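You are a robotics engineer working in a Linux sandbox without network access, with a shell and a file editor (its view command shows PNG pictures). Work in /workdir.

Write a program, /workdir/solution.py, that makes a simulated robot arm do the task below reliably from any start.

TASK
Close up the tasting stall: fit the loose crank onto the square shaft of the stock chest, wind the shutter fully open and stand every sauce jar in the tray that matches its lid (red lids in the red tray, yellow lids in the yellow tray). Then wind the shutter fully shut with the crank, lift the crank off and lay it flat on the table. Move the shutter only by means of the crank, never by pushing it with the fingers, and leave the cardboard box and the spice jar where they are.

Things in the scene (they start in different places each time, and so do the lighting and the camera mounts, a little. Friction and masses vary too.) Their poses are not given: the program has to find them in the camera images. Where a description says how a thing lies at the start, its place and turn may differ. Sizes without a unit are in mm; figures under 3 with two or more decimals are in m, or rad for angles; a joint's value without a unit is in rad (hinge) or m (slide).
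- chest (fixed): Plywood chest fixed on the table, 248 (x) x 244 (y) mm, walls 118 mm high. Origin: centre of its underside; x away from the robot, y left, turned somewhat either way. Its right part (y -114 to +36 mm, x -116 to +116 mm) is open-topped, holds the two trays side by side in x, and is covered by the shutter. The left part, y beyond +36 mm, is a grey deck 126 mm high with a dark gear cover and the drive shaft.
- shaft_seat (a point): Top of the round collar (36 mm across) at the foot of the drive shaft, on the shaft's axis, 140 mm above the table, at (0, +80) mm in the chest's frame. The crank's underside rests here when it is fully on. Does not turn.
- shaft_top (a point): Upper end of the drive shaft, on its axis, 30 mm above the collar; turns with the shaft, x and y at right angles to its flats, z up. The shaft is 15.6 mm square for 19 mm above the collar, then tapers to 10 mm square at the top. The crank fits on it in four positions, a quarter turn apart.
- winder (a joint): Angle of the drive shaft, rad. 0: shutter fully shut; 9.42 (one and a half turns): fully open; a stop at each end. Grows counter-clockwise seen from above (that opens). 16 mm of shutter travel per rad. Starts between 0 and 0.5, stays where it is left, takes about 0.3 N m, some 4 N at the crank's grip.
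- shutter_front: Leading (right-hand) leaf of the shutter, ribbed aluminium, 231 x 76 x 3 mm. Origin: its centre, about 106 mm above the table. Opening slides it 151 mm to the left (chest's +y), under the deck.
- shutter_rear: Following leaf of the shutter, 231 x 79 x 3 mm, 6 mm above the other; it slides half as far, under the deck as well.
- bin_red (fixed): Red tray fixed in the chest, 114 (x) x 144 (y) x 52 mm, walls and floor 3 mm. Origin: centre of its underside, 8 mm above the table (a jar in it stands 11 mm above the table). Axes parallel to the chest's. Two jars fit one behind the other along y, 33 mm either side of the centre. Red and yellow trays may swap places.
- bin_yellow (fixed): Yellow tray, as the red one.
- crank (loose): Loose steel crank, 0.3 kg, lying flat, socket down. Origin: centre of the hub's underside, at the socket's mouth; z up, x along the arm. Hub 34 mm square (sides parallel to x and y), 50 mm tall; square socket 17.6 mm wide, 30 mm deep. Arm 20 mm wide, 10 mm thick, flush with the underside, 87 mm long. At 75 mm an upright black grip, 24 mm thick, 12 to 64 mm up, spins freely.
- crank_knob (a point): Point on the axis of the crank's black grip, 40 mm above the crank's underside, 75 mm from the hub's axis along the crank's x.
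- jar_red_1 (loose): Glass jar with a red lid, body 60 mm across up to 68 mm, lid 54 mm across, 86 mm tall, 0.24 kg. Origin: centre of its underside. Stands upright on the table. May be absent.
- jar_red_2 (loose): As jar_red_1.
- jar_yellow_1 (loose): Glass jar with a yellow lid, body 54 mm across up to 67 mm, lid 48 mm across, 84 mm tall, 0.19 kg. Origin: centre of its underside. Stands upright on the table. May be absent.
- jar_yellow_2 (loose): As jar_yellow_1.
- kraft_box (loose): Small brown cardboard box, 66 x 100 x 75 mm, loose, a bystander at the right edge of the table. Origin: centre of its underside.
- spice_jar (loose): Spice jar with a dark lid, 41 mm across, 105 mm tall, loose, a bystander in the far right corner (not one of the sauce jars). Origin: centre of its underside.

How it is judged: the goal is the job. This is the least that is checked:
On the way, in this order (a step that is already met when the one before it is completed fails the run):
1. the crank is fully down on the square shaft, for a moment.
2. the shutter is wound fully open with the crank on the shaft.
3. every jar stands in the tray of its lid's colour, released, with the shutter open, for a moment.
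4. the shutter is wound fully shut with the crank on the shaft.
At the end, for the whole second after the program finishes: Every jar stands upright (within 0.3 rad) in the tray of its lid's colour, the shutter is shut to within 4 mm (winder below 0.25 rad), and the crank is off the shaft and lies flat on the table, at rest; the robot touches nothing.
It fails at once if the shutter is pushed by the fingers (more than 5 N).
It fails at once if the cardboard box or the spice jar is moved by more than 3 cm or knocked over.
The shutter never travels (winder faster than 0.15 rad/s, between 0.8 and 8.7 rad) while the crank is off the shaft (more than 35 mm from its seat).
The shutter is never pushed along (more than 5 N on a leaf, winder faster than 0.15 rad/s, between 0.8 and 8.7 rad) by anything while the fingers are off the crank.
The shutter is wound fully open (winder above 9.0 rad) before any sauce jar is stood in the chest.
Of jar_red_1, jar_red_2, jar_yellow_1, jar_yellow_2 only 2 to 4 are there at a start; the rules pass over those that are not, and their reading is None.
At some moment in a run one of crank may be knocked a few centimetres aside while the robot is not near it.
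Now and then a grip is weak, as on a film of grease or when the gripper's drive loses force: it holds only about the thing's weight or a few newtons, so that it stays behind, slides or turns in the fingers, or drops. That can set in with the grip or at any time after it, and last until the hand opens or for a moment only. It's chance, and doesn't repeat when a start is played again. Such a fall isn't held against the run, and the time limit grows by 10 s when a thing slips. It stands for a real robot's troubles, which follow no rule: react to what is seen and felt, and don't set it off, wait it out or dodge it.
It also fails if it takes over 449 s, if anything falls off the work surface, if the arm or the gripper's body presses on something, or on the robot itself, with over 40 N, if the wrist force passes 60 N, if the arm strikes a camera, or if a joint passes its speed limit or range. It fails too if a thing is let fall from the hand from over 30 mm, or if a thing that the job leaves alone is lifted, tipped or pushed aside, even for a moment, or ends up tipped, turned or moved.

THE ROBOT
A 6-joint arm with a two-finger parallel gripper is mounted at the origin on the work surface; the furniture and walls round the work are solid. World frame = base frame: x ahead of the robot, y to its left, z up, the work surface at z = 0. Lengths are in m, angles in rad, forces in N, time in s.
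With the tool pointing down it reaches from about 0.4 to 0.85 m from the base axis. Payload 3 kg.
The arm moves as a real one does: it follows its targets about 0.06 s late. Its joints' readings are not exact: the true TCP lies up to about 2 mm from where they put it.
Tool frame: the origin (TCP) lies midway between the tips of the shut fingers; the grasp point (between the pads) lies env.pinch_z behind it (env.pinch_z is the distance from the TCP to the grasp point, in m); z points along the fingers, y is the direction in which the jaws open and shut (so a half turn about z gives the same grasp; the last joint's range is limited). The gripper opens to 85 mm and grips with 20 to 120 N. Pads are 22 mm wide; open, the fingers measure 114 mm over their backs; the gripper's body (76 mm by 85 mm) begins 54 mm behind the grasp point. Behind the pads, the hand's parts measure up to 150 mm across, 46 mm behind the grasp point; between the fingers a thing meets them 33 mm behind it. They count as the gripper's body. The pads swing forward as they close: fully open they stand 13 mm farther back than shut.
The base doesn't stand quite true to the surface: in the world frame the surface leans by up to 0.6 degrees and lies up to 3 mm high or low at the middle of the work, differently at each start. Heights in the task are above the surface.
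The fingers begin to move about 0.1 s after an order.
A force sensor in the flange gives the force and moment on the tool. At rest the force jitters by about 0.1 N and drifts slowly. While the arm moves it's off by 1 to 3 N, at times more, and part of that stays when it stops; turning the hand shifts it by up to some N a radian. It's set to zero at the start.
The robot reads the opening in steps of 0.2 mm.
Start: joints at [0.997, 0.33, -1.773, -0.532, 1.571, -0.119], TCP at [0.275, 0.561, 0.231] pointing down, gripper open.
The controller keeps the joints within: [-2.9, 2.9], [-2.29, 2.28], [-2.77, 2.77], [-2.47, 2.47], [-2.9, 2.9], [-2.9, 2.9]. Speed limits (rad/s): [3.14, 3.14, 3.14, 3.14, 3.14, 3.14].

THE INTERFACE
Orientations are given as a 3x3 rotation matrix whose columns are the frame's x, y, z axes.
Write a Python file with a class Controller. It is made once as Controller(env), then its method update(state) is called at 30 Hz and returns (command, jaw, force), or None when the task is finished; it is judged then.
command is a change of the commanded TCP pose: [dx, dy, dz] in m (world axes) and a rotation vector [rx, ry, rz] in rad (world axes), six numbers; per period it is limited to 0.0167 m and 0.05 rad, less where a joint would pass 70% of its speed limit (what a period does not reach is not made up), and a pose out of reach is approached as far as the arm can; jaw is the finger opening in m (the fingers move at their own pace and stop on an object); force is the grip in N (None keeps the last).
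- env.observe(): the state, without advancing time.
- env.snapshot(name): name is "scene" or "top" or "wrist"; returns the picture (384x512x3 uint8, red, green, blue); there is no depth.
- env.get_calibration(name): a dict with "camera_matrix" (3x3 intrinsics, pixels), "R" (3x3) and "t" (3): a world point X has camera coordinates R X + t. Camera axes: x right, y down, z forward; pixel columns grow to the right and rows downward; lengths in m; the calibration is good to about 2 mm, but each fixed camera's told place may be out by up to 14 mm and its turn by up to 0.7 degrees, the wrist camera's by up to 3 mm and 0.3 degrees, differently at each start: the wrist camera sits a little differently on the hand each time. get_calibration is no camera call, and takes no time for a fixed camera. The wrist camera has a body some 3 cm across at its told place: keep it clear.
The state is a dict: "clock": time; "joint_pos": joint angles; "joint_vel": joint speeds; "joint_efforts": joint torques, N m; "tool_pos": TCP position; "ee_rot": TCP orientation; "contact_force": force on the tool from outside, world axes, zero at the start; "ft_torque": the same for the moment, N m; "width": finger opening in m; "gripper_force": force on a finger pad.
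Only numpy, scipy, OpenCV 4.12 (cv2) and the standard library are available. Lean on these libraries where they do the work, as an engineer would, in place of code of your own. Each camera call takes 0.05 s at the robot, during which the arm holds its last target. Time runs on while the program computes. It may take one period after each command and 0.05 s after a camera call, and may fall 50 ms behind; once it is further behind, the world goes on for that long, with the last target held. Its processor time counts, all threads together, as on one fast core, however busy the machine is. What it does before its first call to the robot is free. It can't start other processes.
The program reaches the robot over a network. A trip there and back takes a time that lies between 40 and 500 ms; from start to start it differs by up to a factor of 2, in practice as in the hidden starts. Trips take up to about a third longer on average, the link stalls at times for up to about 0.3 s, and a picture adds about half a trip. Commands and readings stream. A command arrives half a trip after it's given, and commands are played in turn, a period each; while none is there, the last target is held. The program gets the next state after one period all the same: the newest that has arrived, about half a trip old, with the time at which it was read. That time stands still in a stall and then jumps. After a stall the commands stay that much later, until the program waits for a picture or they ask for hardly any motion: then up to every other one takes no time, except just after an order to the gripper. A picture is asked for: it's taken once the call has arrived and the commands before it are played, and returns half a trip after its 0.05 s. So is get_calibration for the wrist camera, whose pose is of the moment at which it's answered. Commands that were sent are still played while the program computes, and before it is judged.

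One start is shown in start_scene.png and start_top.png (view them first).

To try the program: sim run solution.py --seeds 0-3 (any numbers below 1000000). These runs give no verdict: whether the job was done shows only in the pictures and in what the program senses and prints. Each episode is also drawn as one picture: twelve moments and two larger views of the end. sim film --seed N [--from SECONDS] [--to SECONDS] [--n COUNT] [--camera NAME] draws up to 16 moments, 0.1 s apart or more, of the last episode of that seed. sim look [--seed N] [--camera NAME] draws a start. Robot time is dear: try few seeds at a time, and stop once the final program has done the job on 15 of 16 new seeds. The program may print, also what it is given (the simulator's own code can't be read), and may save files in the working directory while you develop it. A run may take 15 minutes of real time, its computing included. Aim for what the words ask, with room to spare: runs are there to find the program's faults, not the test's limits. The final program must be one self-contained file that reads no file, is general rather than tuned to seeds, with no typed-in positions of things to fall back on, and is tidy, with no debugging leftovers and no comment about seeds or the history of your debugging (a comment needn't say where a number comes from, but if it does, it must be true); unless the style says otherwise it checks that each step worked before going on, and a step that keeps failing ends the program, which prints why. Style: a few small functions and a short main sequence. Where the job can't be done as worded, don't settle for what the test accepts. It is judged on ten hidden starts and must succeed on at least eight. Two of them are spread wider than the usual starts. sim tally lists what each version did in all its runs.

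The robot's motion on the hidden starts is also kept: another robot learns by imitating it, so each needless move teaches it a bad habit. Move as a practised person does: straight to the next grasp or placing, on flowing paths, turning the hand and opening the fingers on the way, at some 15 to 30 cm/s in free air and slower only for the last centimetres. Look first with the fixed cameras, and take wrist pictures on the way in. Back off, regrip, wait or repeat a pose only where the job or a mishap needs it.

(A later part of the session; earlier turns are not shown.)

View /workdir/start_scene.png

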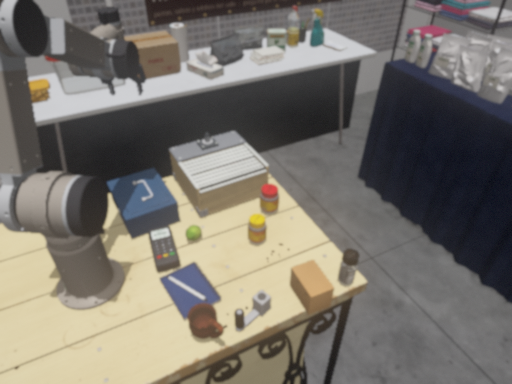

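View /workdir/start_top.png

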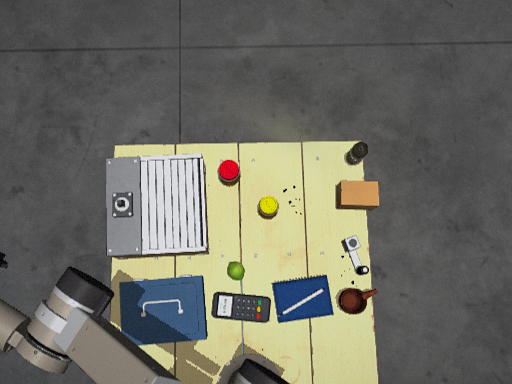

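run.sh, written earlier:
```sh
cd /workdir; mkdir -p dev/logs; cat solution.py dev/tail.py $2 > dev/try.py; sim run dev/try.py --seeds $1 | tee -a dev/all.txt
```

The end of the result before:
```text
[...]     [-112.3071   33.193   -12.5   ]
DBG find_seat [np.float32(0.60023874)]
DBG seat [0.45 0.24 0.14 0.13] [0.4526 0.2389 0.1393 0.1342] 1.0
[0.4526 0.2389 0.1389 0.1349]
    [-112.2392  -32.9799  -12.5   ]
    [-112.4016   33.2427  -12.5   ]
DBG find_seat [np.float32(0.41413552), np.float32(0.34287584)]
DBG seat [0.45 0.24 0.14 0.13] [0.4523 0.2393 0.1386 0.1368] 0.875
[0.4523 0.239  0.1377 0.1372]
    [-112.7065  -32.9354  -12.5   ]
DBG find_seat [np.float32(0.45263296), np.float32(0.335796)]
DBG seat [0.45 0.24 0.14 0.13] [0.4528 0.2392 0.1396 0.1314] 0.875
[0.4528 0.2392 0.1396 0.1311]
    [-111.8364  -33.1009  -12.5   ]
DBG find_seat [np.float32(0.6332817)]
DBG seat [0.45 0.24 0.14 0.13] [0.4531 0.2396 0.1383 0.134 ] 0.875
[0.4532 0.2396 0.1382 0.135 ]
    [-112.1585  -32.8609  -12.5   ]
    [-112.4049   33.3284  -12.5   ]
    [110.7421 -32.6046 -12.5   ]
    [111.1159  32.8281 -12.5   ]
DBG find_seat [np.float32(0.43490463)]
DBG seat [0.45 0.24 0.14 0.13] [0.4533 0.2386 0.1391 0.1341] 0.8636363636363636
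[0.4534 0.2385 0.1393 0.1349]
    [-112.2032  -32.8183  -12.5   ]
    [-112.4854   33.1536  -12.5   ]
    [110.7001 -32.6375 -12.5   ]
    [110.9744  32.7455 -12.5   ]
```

```bash
cd /workdir; cat >> dev/lib.py <<'E'
def overview(n,a=0,b=1e9):
    L,V=load(n);L=[l for l in L if a<=l[0]['clock']<=b];g=lambda k:np.array([l[0][k] for l in L])
    plot(g('clock'),[('F',g('contact_force').T),('M',g('ft_torque').T),('w,gf',[g('width')*1e3,g('gripper_force')]),('pos',g('tool_pos').T),('tilt',g('ee_rot')[:,:2,2].T*1e3)],H=220)
def pics(n,a=2,f='dev/m2.png'):
    sheet([v[0] for v in load(n)[1][a:]],4,f)
E
bash dev/run.sh 1; dev/x "overview(928373);pics(928373)"
```

View /workdir/dev/m.png

View /workdir/dev/m2.png

```text
seed 1: ran (33.96 s)
  peaks (forces smoothed over 0.04 s; joint_speed as a share of its limit): {'wrist_N': 55.18, 'joint_speed': 0.46}
  printed:
    DBG pad [-0.0011 -0.002  -0.0005] 0.9791666666666666
    DBG find_seat [np.float32(0.5427686), np.float32(0.38196564)]
    DBG jars [('red', array([ 0.548, -0.124,  0.   ,  0.   ])), ('red', array([ 0.468, -0.014,  0.   ,  0.   ]))]
    LOG 928373
    DBG find_seat [np.float32(0.59088176)]
    DBG seat [0.444  0.254  0.14   0.1204] [0.4526 0.239  0.1394 0.1343] 1.0
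    DBG winder 0.4000000000000007
    DBG crank [ 0.4106 -0.133   0.      0.1077] [ 0.4121 -0.1346  0.0001  0.1023] 1.0 0.9150543
    DBG grip crank 9.1333 0.03268 79.4701213343069
    DBG held [-0.0012 -0.001   0.0369] 1.0
    DBG grip crank's grip 16.5583 0.023564 8.801618559518829
    DBG stop False 0.09999999999999964 28.6167
    DBG jar red [ 0.4781 -0.0306  0.      0.    ] [ 0.4809 -0.0272 -0.0132] 0.9791666666666666
    Giving up: the red jar is not standing where it was seen.
seed 1 drawn, picture: /workdir/pics/film_20_1.png
1 run
```

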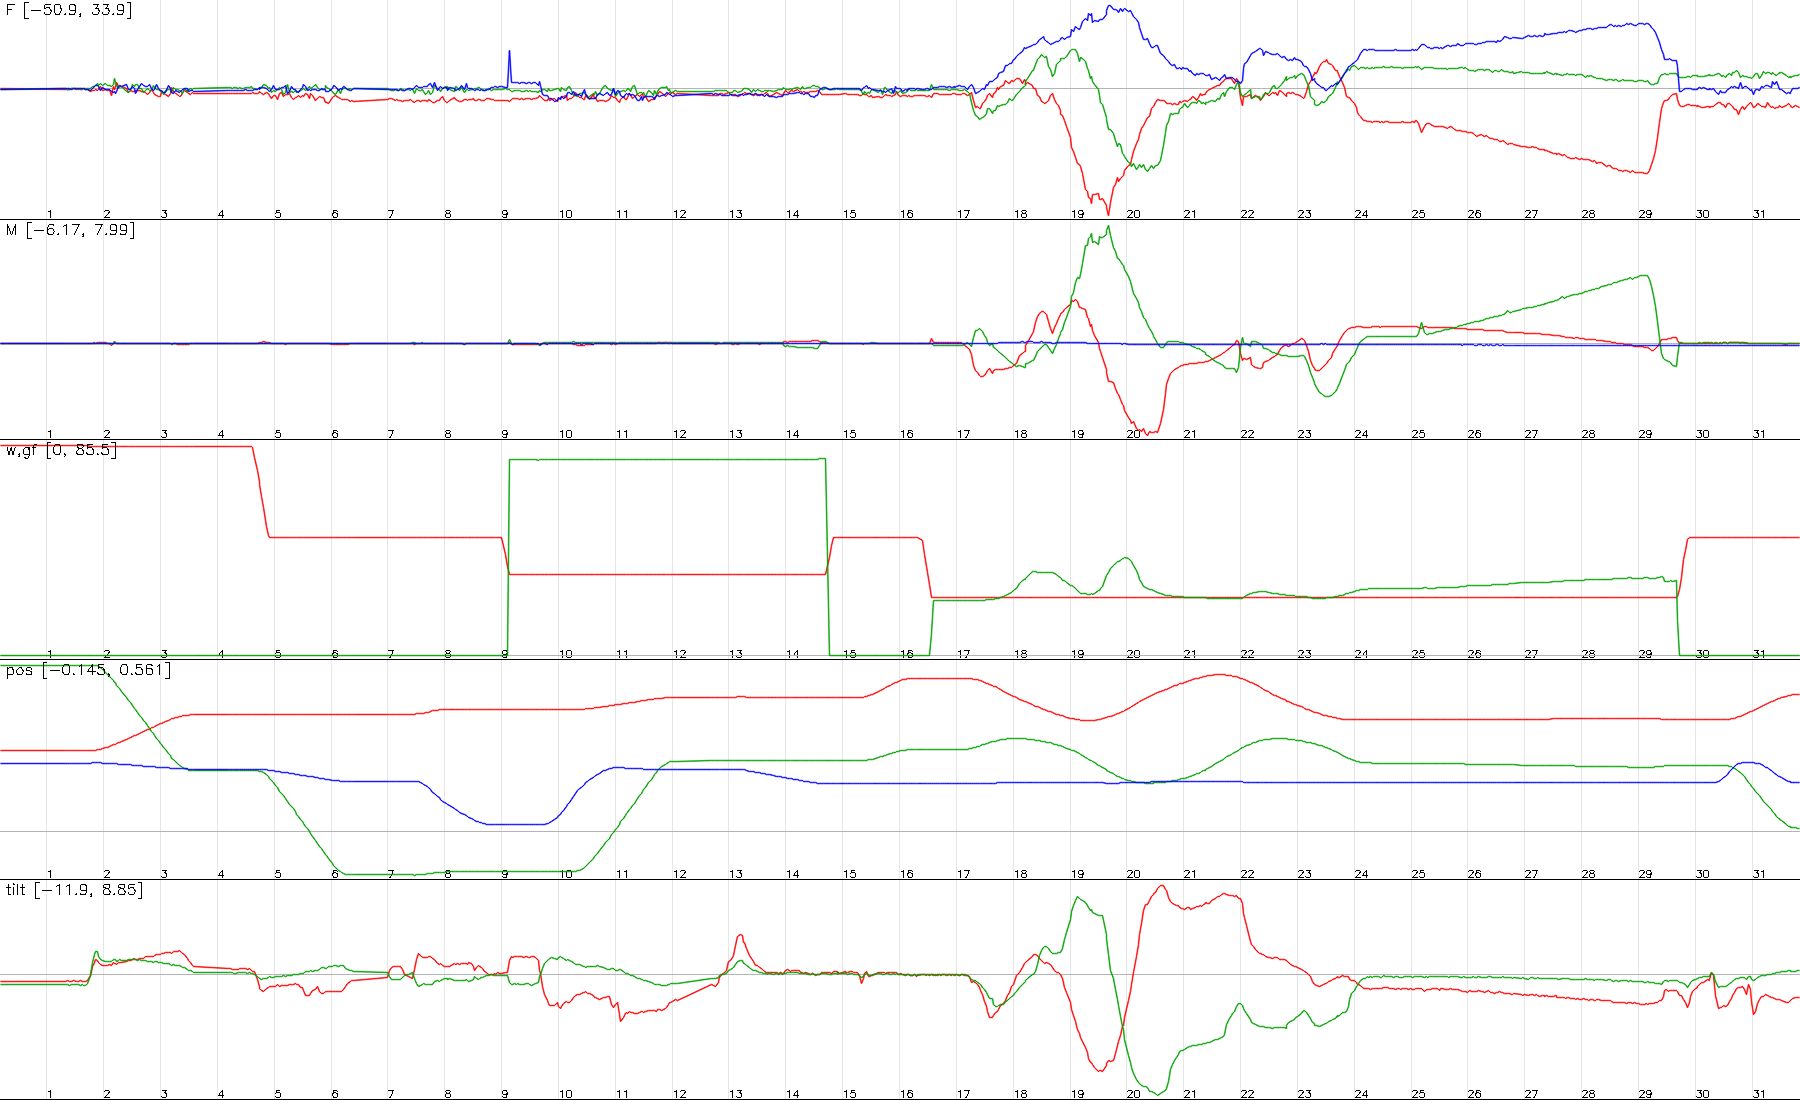

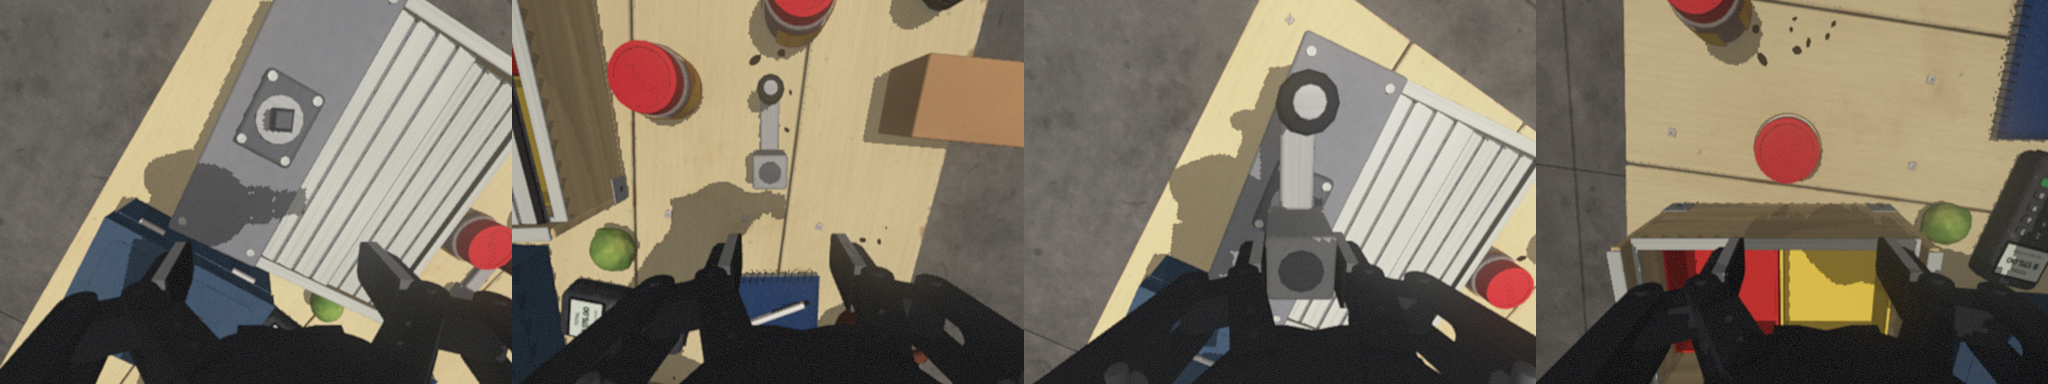

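```bash
cd /workdir; cat >> dev/lib.py <<'E'
def winding(n,k=5):
    L,V=load(n);w=[i for i,l in enumerate(L) if '/wind' in l[3]];C=np.array([L[i][1] for i in w[:150]])
    c=least_squares(lambda c:apart(C[:,:2],c)-.075,C[:,:2].mean(0)).x
    for i in w[::k]:
        s=L[i][0];d=s['tool_pos']-np.r_[c,C[0,2]];a=np.arctan2(d[1],d[0]);R=turn(a);E=s['ee_rot']
        print('%.2f a %.2f hand %.2f r %.1f z %.1f'%(s['clock'],a%6.283,wrap(np.arctan2(E[1,0],E[0,0])-a),np.hypot(*d[:2])*1e3-75,d[2]*1e3),'F',(s['contact_force']@R).round(0),'M',((s['ft_torque']+np.cross([0,0,.17],s['contact_force']))@R).round(1),'tilt',(E[:,2]@R*1e3)[:2].round(0),'%.1f %.0f'%(s['width']*1e3,s['gripper_force']),np.sign(s['joint_vel'][:4].round(2)))
E
dev/x "winding(928373,4)"; sim film --seed 1 --from 16.8 --to 24.3 --n 16 --camera wrist
```

View /workdir/pics/part_1_1.png

```text
16.56 a 0.54 hand -0.00 r 0.3 z 0.5 F [-2.  3. -0.] M [-0.2 -0.5  0. ] tilt [-0.  0.] 23.6 9 [0. 0. 0. 0.]
16.70 a 0.54 hand -0.00 r 0.3 z 0.5 F [-2.  1.  1.] M [-0.2 -0.5  0. ] tilt [0. 0.] 23.2 22 [0. 0. 0. 0.]
16.83 a 0.54 hand -0.00 r 0.3 z 0.5 F [-2.  1.  1.] M [-0.1 -0.5 -0. ] tilt [-0.  0.] 23.2 22 [0. 0. 0. 0.]
16.97 a 0.54 hand -0.00 r 0.3 z 0.5 F [-2.  1.  1.] M [-0.1 -0.5 -0. ] tilt [-0.  0.] 23.2 22 [0. 0. 0. 0.]
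17.09 a 0.54 hand -0.00 r 0.3 z 0.5 F [-2.  1.  1.] M [-0.1 -0.5  0. ] tilt [0. 0.] 23.2 22 [0. 0. 0. 0.]
17.23 a 0.57 hand -0.04 r 0.4 z 0.5 F [-3. -0.  1.] M [-0.3 -0.3  0. ] tilt [-0. -0.] 23.2 22 [1. 0. 0. 1.]
17.37 a 0.67 hand -0.15 r 0.5 z 0.9 F [-12.  -4.  -2.] M [-0.2 -0.2 -0. ] tilt [-1.  0.] 23.2 22 [ 1. -1. -1.  0.]
17.50 a 0.84 hand -0.32 r 0.5 z 0.8 F [-12.  -4.  -0.] M [-0.4 -0.  -0. ] tilt [-3.  1.] 23.2 22 [ 1. -1. -1.  0.]
17.63 a 1.03 hand -0.52 r 0.5 z 1.0 F [-10.  -2.   3.] M [-0.6 -0.   0. ] tilt [-4.  2.] 23.2 23 [ 1. -1. -1. -1.]
17.75 a 1.18 hand -0.68 r 0.3 z 1.3 F [-7. -2.  6.] M [-0.8  0.3  0. ] tilt [-4.  2.] 23.2 23 [ 1. -1. -1. -1.]
17.90 a 1.39 hand -0.91 r 0.5 z 2.0 F [-5. -4. 10.] M [-0.8  0.6  0.1] tilt [-3.  2.] 23.2 25 [ 1. -1. -1. -1.]
18.00 a 1.52 hand -1.05 r 0.5 z 2.4 F [-4. -3. 12.] M [-0.9  0.7  0.1] tilt [-2.  1.] 23.2 26 [ 1. -1. -1. -1.]
18.17 a 1.72 hand -1.28 r 0.5 z 3.2 F [ 0. -2. 15.] M [-1.   0.9  0.1] tilt [-1. -1.] 23.2 30 [ 1. -1. -1. -1.]
18.25 a 1.81 hand -1.39 r 0.5 z 3.6 F [ 3. -4. 17.] M [-0.7  0.8  0.1] tilt [-1. -1.] 23.2 32 [ 1. -1. -1. -1.]
18.43 a 2.01 hand -1.63 r 0.8 z 4.0 F [12. -3. 19.] M [-0.8  0.6  0.1] tilt [ 0. -2.] 23.2 34 [ 0. -1. -1. -1.]
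18.56 a 2.14 hand -1.79 r 1.5 z 4.1 F [14. -2. 20.] M [-0.9  0.6  0.1] tilt [ 2. -2.] 23.2 34 [ 0. -1. -1. -1.]
18.68 a 2.28 hand -1.96 r 2.8 z 3.9 F [ 5. -2. 18.] M [-0.6  0.8  0. ] tilt [ 1. -2.] 23.2 34 [-1. -1. -1. -1.]
18.82 a 2.44 hand -2.16 r 3.6 z 3.7 F [14. -3. 20.] M [-0.5  0.6  0.1] tilt [ 1. -2.] 23.2 31 [-1. -1. -1. -1.]
18.94 a 2.57 hand -2.33 r 4.2 z 3.5 F [20. -3. 21.] M [-0.6  0.5  0.1] tilt [ 4. -3.] 23.2 29 [-1. -1. -1. -1.]
19.09 a 2.75 hand -2.57 r 4.6 z 3.1 F [32. -4. 25.] M [-0.5  0.5  0.1] tilt [ 7. -5.] 23.2 27 [-1. -1. -1. -1.]
19.23 a 2.93 hand -2.80 r 3.9 z 2.5 F [36. -5. 27.] M [-0.4  0.3  0.1] tilt [ 8. -6.] 23.2 25 [-1. -1. -1. -1.]
19.37 a 3.13 hand -3.08 r 2.8 z 1.7 F [44. -4. 30.] M [-0.4  0.3  0. ] tilt [ 9. -6.] 23.2 25 [-1. -1. -1.  0.]
19.50 a 3.33 hand 2.94 r 1.2 z 1.2 F [41. -8. 27.] M [-0.   0.5  0. ] tilt [ 8. -8.] 23.2 26 [-1. -1. -1.  0.]
19.64 a 3.56 hand 2.64 r -0.7 z 1.1 F [48. -8. 30.] M [0.  0.7 0. ] tilt [ 7. -7.] 23.2 32 [-1.  0.  0.  0.]
19.77 a 3.76 hand 2.37 r -0.2 z 0.6 F [43. -9. 32.] M [-0.2  0.5 -0. ] tilt [ 7. -5.] 23.2 36 [-1.  1.  1.  0.]
19.89 a 3.98 hand 2.10 r -0.2 z 1.1 F [ 41. -12.  33.] M [ 0.5  0.4 -0. ] tilt [ 7. -2.] 23.2 39 [-1.  1.  1.  0.]
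20.02 a 4.20 hand 1.81 r -0.3 z 1.9 F [ 41. -12.  31.] M [ 0.6  0.4 -0. ] tilt [8. 2.] 23.2 39 [-1.  1.  1.  0.]
20.17 a 4.43 hand 1.53 r -0.3 z 3.1 F [ 37. -12.  28.] M [ 0.7 -0.  -0.1] tilt [9. 5.] 23.2 34 [-1.  1.  1.  0.]
20.29 a 4.61 hand 1.30 r -0.2 z 4.1 F [ 32. -12.  20.] M [ 0.8 -0.5 -0.1] tilt [10.  7.] 23.2 28 [-1.  1.  1.  0.]
20.43 a 4.79 hand 1.08 r -0.0 z 4.6 F [ 30. -11.  17.] M [ 0.5 -0.8 -0.1] tilt [12.  7.] 23.2 26 [-1.  1.  1.  1.]
20.54 a 4.92 hand 0.93 r 0.1 z 4.9 F [ 29. -10.  18.] M [ 0.5 -0.9 -0.1] tilt [13.  6.] 23.2 26 [0. 1. 1. 1.]
20.69 a 5.08 hand 0.72 r 1.1 z 4.9 F [ 12. -11.  12.] M [ 0.8 -0.6 -0.1] tilt [13.  4.] 23.2 24 [0. 1. 1. 1.]
20.83 a 5.23 hand 0.54 r 1.6 z 4.6 F [  6. -10.  10.] M [ 0.7 -0.5 -0.1] tilt [11.  2.] 23.2 24 [1. 1. 1. 1.]
20.96 a 5.37 hand 0.38 r 1.9 z 4.5 F [ 3. -9.  8.] M [ 0.6 -0.7 -0.1] tilt [10.  1.] 23.2 24 [1. 1. 1. 1.]
21.10 a 5.53 hand 0.20 r 2.1 z 4.6 F [ 1. -8.  7.] M [ 0.4 -0.8 -0.1] tilt [10. -1.] 23.2 23 [1. 1. 1. 1.]
21.23 a 5.68 hand 0.02 r 2.1 z 4.7 F [-1. -7.  6.] M [ 0.4 -1.1 -0.1] tilt [ 9. -2.] 23.2 23 [1. 1. 1. 1.]
21.34 a 5.83 hand -0.13 r 2.0 z 4.7 F [ 1. -6.  6.] M [ 0.1 -0.9 -0.1] tilt [ 9. -3.] 23.2 23 [1. 1. 1. 1.]
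21.45 a 5.98 hand -0.29 r 1.9 z 4.8 F [ 1. -5.  6.] M [ 0.  -0.9 -0.1] tilt [ 9. -4.] 23.2 23 [1. 1. 1. 1.]
21.62 a 6.24 hand -0.57 r 1.6 z 5.0 F [ 2. -4.  3.] M [-0.1 -1.1 -0.1] tilt [ 8. -6.] 23.2 23 [1. 1. 1. 1.]
21.76 a 0.17 hand -0.79 r 1.3 z 5.1 F [ 4. -2.  4.] M [-0.4 -0.9 -0. ] tilt [ 7. -6.] 23.2 23 [1. 1. 1. 1.]
21.89 a 0.39 hand -1.01 r 0.9 z 5.1 F [ 2. -1.  4.] M [-0.5 -1.2 -0.1] tilt [ 6. -6.] 23.2 23 [1. 1. 1. 1.]
22.03 a 0.62 hand -1.24 r 1.0 z 4.9 F [-7.  1.  4.] M [-0.9 -0.2 -0.1] tilt [ 4. -7.] 23.2 23 [ 1.  0. -1.  0.]
22.17 a 0.83 hand -1.46 r 0.8 z 3.5 F [-1.  1. 13.] M [-1.1  0.3 -0.1] tilt [-1. -5.] 23.2 25 [ 1. -1. -1. -1.]
22.26 a 0.97 hand -1.61 r 0.7 z 3.2 F [-4.  1. 15.] M [-0.9  0.7 -0.1] tilt [-3. -5.] 23.2 26 [ 1. -1. -1. -1.]
22.41 a 1.20 hand -1.85 r 0.4 z 3.0 F [-3.  2. 13.] M [-1.1  0.5 -0.1] tilt [-4. -4.] 23.2 26 [ 1. -1. -1. -1.]
22.57 a 1.42 hand -2.10 r 0.0 z 2.8 F [ 1.  2. 14.] M [-1.   1.  -0.1] tilt [-5. -2.] 23.2 25 [ 1. -1. -1. -1.]
22.69 a 1.59 hand -2.28 r -0.2 z 2.7 F [ 1.  1. 14.] M [-0.9  0.7 -0.1] tilt [-5. -1.] 23.2 25 [ 1. -1. -1. -1.]
22.82 a 1.74 hand -2.46 r -0.3 z 2.7 F [ 4.  1. 12.] M [-1.   0.9 -0.1] tilt [-5. -1.] 23.2 24 [ 1. -1. -1. -1.]
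22.95 a 1.89 hand -2.64 r -0.4 z 2.6 F [ 6.  0. 13.] M [-0.8  1.2 -0.1] tilt [-4.  1.] 23.2 24 [ 1. -1. -1. -1.]
23.10 a 2.06 hand -2.84 r -0.6 z 2.7 F [ 7.  1. 10.] M [-1.   1.3 -0.1] tilt [-3.  1.] 23.2 24 [ 0. -1. -1. -1.]
23.23 a 2.21 hand -3.02 r 0.1 z 2.4 F [-4. -1.  6.] M [-0.7  1.4 -0.1] tilt [-3.  3.] 23.2 23 [ 0. -1. -1. -1.]
23.34 a 2.33 hand 3.11 r 0.8 z 2.0 F [-9. -0.  2.] M [-0.9  1.8 -0. ] tilt [-3.  4.] 23.2 23 [-1. -1. -1. -1.]
23.50 a 2.51 hand 2.88 r 1.0 z 2.1 F [-12.  -2.  -1.] M [-0.6  1.7 -0. ] tilt [-2.  4.] 23.2 23 [-1. -1. -1. -1.]
23.62 a 2.66 hand 2.69 r 0.9 z 2.3 F [-9. -3.  1.] M [-0.5  1.8 -0. ] tilt [-2.  4.] 23.2 24 [-1. -1. -1. -1.]
23.74 a 2.81 hand 2.48 r 0.6 z 2.5 F [-4. -5.  3.] M [-0.3  1.9 -0. ] tilt [-1.  4.] 23.2 24 [-1. -1. -1. -1.]
23.90 a 3.02 hand 2.21 r 0.2 z 2.7 F [ 4. -7.  9.] M [ 0.1  1.9 -0.1] tilt [-0.  3.] 23.2 25 [-1. -1. -1. -1.]
24.03 a 3.15 hand 2.03 r -0.0 z 2.9 F [ 7. -9. 12.] M [ 0.3  1.7 -0.1] tilt [1. 1.] 23.2 26 [-1. -1. -1.  0.]
24.16 a 3.22 hand 1.95 r -0.1 z 2.8 F [ 12. -10.  16.] M [ 0.5  1.9 -0.1] tilt [1. 0.] 23.2 27 [-1. -1. -1.  0.]
24.29 a 3.24 hand 1.92 r -0.2 z 2.8 F [ 12. -10.  16.] M [ 0.5  1.8 -0.1] tilt [1. 0.] 23.2 27 [-1.  0.  0.  0.]
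24.43 a 3.24 hand 1.92 r -0.2 z 2.8 F [ 12. -10.  15.] M [ 0.5  1.8 -0.1] tilt [1. 0.] 23.2 27 [0. 0. 0. 0.]
24.55 a 3.24 hand 1.92 r -0.2 z 2.9 F [ 12. -10.  15.] M [ 0.5  1.7 -0.1] tilt [1. 0.] 23.2 27 [0. 0. 0. 0.]
24.69 a 3.24 hand 1.92 r -0.2 z 2.8 F [ 13. -10.  16.] M [ 0.5  1.8 -0.1] tilt [1. 0.] 23.2 27 [0. 0. 0. 0.]
24.82 a 3.24 hand 1.92 r -0.2 z 2.8 F [ 13. -10.  16.] M [ 0.5  1.8 -0.1] tilt [1. 0.] 23.2 27 [0. 0. 0. 0.]
24.95 a 3.24 hand 1.92 r -0.2 z 2.8 F [ 13. -10.  16.] M [ 0.5  1.8 -0.1] tilt [1. 0.] 23.2 27 [0. 0. 0. 0.]
25.08 a 3.24 hand 1.91 r -0.2 z 2.8 F [ 12. -10.  16.] M [ 0.6  1.7 -0.1] tilt [1. 0.] 23.2 27 [0. 0. 0. 0.]
25.23 a 3.25 hand 1.89 r -0.2 z 2.7 F [ 14. -10.  18.] M [ 0.5  1.8 -0.1] tilt [2. 0.] 23.2 27 [-1. -1. -1.  0.]
25.35 a 3.25 hand 1.88 r -0.3 z 2.8 F [ 13. -10.  16.] M [ 0.5  1.7 -0.1] tilt [1. 0.] 23.2 27 [-1.  0.  0.  0.]
25.50 a 3.26 hand 1.86 r -0.3 z 2.8 F [ 14. -10.  16.] M [ 0.5  1.7 -0.1] tilt [2. 0.] 23.2 27 [-1.  0.  0.  0.]
25.63 a 3.27 hand 1.84 r -0.3 z 2.8 F [ 15. -10.  17.] M [ 0.5  1.7 -0.1] tilt [1. 0.] 23.2 27 [-1.  0.  0.  0.]
25.76 a 3.27 hand 1.83 r -0.3 z 2.8 F [ 15. -10.  18.] M [ 0.6  1.6 -0.1] tilt [ 1. -0.] 23.2 28 [-1.  0.  0.  0.]
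25.90 a 3.28 hand 1.81 r -0.3 z 2.7 F [ 16. -11.  18.] M [ 0.7  1.6 -0.1] tilt [2. 0.] 23.2 28 [-1.  0.  0.  0.]
26.03 a 3.29 hand 1.79 r -0.3 z 2.8 F [ 16. -10.  19.] M [ 0.5  1.6 -0.1] tilt [2. 0.] 23.2 28 [-1.  0.  0.  0.]
26.15 a 3.29 hand 1.78 r -0.3 z 2.7 F [ 18. -10.  18.] M [ 0.6  1.7 -0.1] tilt [2. 0.] 23.2 28 [-1.  0.  0.  0.]
26.29 a 3.30 hand 1.76 r -0.4 z 2.7 F [ 18. -10.  19.] M [ 0.6  1.5 -0.1] tilt [2. 0.] 23.2 28 [-1.  0.  0.  0.]
26.43 a 3.31 hand 1.75 r -0.4 z 2.7 F [ 19. -10.  19.] M [ 0.5  1.6 -0.1] tilt [ 2. -0.] 23.2 28 [-1.  0.  0.  0.]
26.56 a 3.31 hand 1.73 r -0.4 z 2.7 F [ 20. -11.  19.] M [ 0.6  1.6 -0.1] tilt [ 2. -0.] 23.2 29 [-1.  0.  0.  0.]
26.70 a 3.32 hand 1.71 r -0.4 z 2.7 F [ 21. -11.  21.] M [ 0.7  1.5 -0.1] tilt [ 2. -0.] 23.2 29 [-1.  0.  0.  1.]
26.80 a 3.33 hand 1.70 r -0.4 z 2.6 F [ 21. -10.  21.] M [ 0.6  1.6 -0.1] tilt [ 2. -0.] 23.2 29 [-1.  0.  0.  0.]
26.94 a 3.33 hand 1.68 r -0.4 z 2.6 F [ 21. -11.  21.] M [ 0.8  1.5 -0.1] tilt [ 2. -0.] 23.2 29 [-1.  0.  0.  0.]
27.10 a 3.34 hand 1.66 r -0.4 z 2.6 F [ 22. -11.  21.] M [ 0.7  1.4 -0.1] tilt [ 2. -0.] 23.2 29 [0. 0. 0. 0.]
27.23 a 3.34 hand 1.65 r -0.4 z 2.6 F [ 22. -11.  21.] M [ 0.7  1.4 -0.1] tilt [ 2. -0.] 23.2 30 [-1.  0.  0.  0.]
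27.35 a 3.35 hand 1.64 r -0.4 z 2.6 F [ 23. -11.  22.] M [ 0.8  1.4 -0.1] tilt [ 2. -0.] 23.2 30 [-1.  0.  0.  0.]
27.50 a 3.36 hand 1.62 r -0.4 z 2.5 F [ 24. -11.  22.] M [ 0.8  1.5 -0.1] tilt [ 2. -0.] 23.2 30 [-1.  0.  0.  0.]
27.60 a 3.36 hand 1.61 r -0.4 z 2.5 F [ 24. -12.  23.] M [ 0.8  1.4 -0.1] tilt [ 2. -0.] 23.2 30 [-1.  0.  0.  0.]
27.75 a 3.37 hand 1.59 r -0.4 z 2.5 F [ 25. -12.  23.] M [ 0.9  1.3 -0.1] tilt [ 2. -0.] 23.2 30 [-1.  0.  0.  0.]
27.90 a 3.38 hand 1.57 r -0.4 z 2.4 F [ 26. -12.  23.] M [ 0.9  1.2 -0.1] tilt [ 2. -0.] 23.2 30 [-1.  0.  0.  0.]
28.02 a 3.38 hand 1.55 r -0.5 z 2.4 F [ 26. -12.  24.] M [ 0.9  1.2 -0.1] tilt [ 2. -0.] 23.2 31 [-1.  0.  0.  0.]
28.15 a 3.39 hand 1.54 r -0.5 z 2.4 F [ 27. -12.  24.] M [ 1.   1.1 -0.1] tilt [ 2. -0.] 23.2 31 [-1.  0.  0.  0.]
28.26 a 3.40 hand 1.53 r -0.5 z 2.4 F [ 28. -12.  25.] M [ 0.9  1.2 -0.1] tilt [ 3. -0.] 23.2 31 [-1.  0.  0.  0.]
28.43 a 3.40 hand 1.50 r -0.5 z 2.4 F [ 29. -11.  25.] M [ 0.8  1.3 -0.1] tilt [ 3. -0.] 23.2 31 [-1.  0.  0.  0.]
28.57 a 3.41 hand 1.49 r -0.5 z 2.3 F [ 30. -12.  25.] M [ 0.9  1.2 -0.1] tilt [ 3. -0.] 23.2 31 [-1.  0.  0.  0.]
28.70 a 3.42 hand 1.47 r -0.5 z 2.3 F [ 31. -12.  25.] M [ 0.9  1.1 -0.1] tilt [ 3. -0.] 23.2 31 [-1.  0.  0.  0.]
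28.83 a 3.42 hand 1.45 r -0.5 z 2.3 F [ 31. -13.  26.] M [ 1.   1.1 -0.1] tilt [ 3. -0.] 23.2 31 [-1.  0.  0.  0.]
28.97 a 3.43 hand 1.44 r -0.5 z 2.2 F [ 31. -12.  26.] M [ 1.   1.  -0.1] tilt [ 3. -0.] 23.2 31 [-1.  0.  0.  0.]
29.10 a 3.44 hand 1.42 r -0.5 z 2.2 F [ 32. -13.  26.] M [ 1.1  0.9 -0.1] tilt [ 3. -0.] 23.2 31 [0. 0. 0. 0.]
picture: /workdir/pics/part_1_1.png
```

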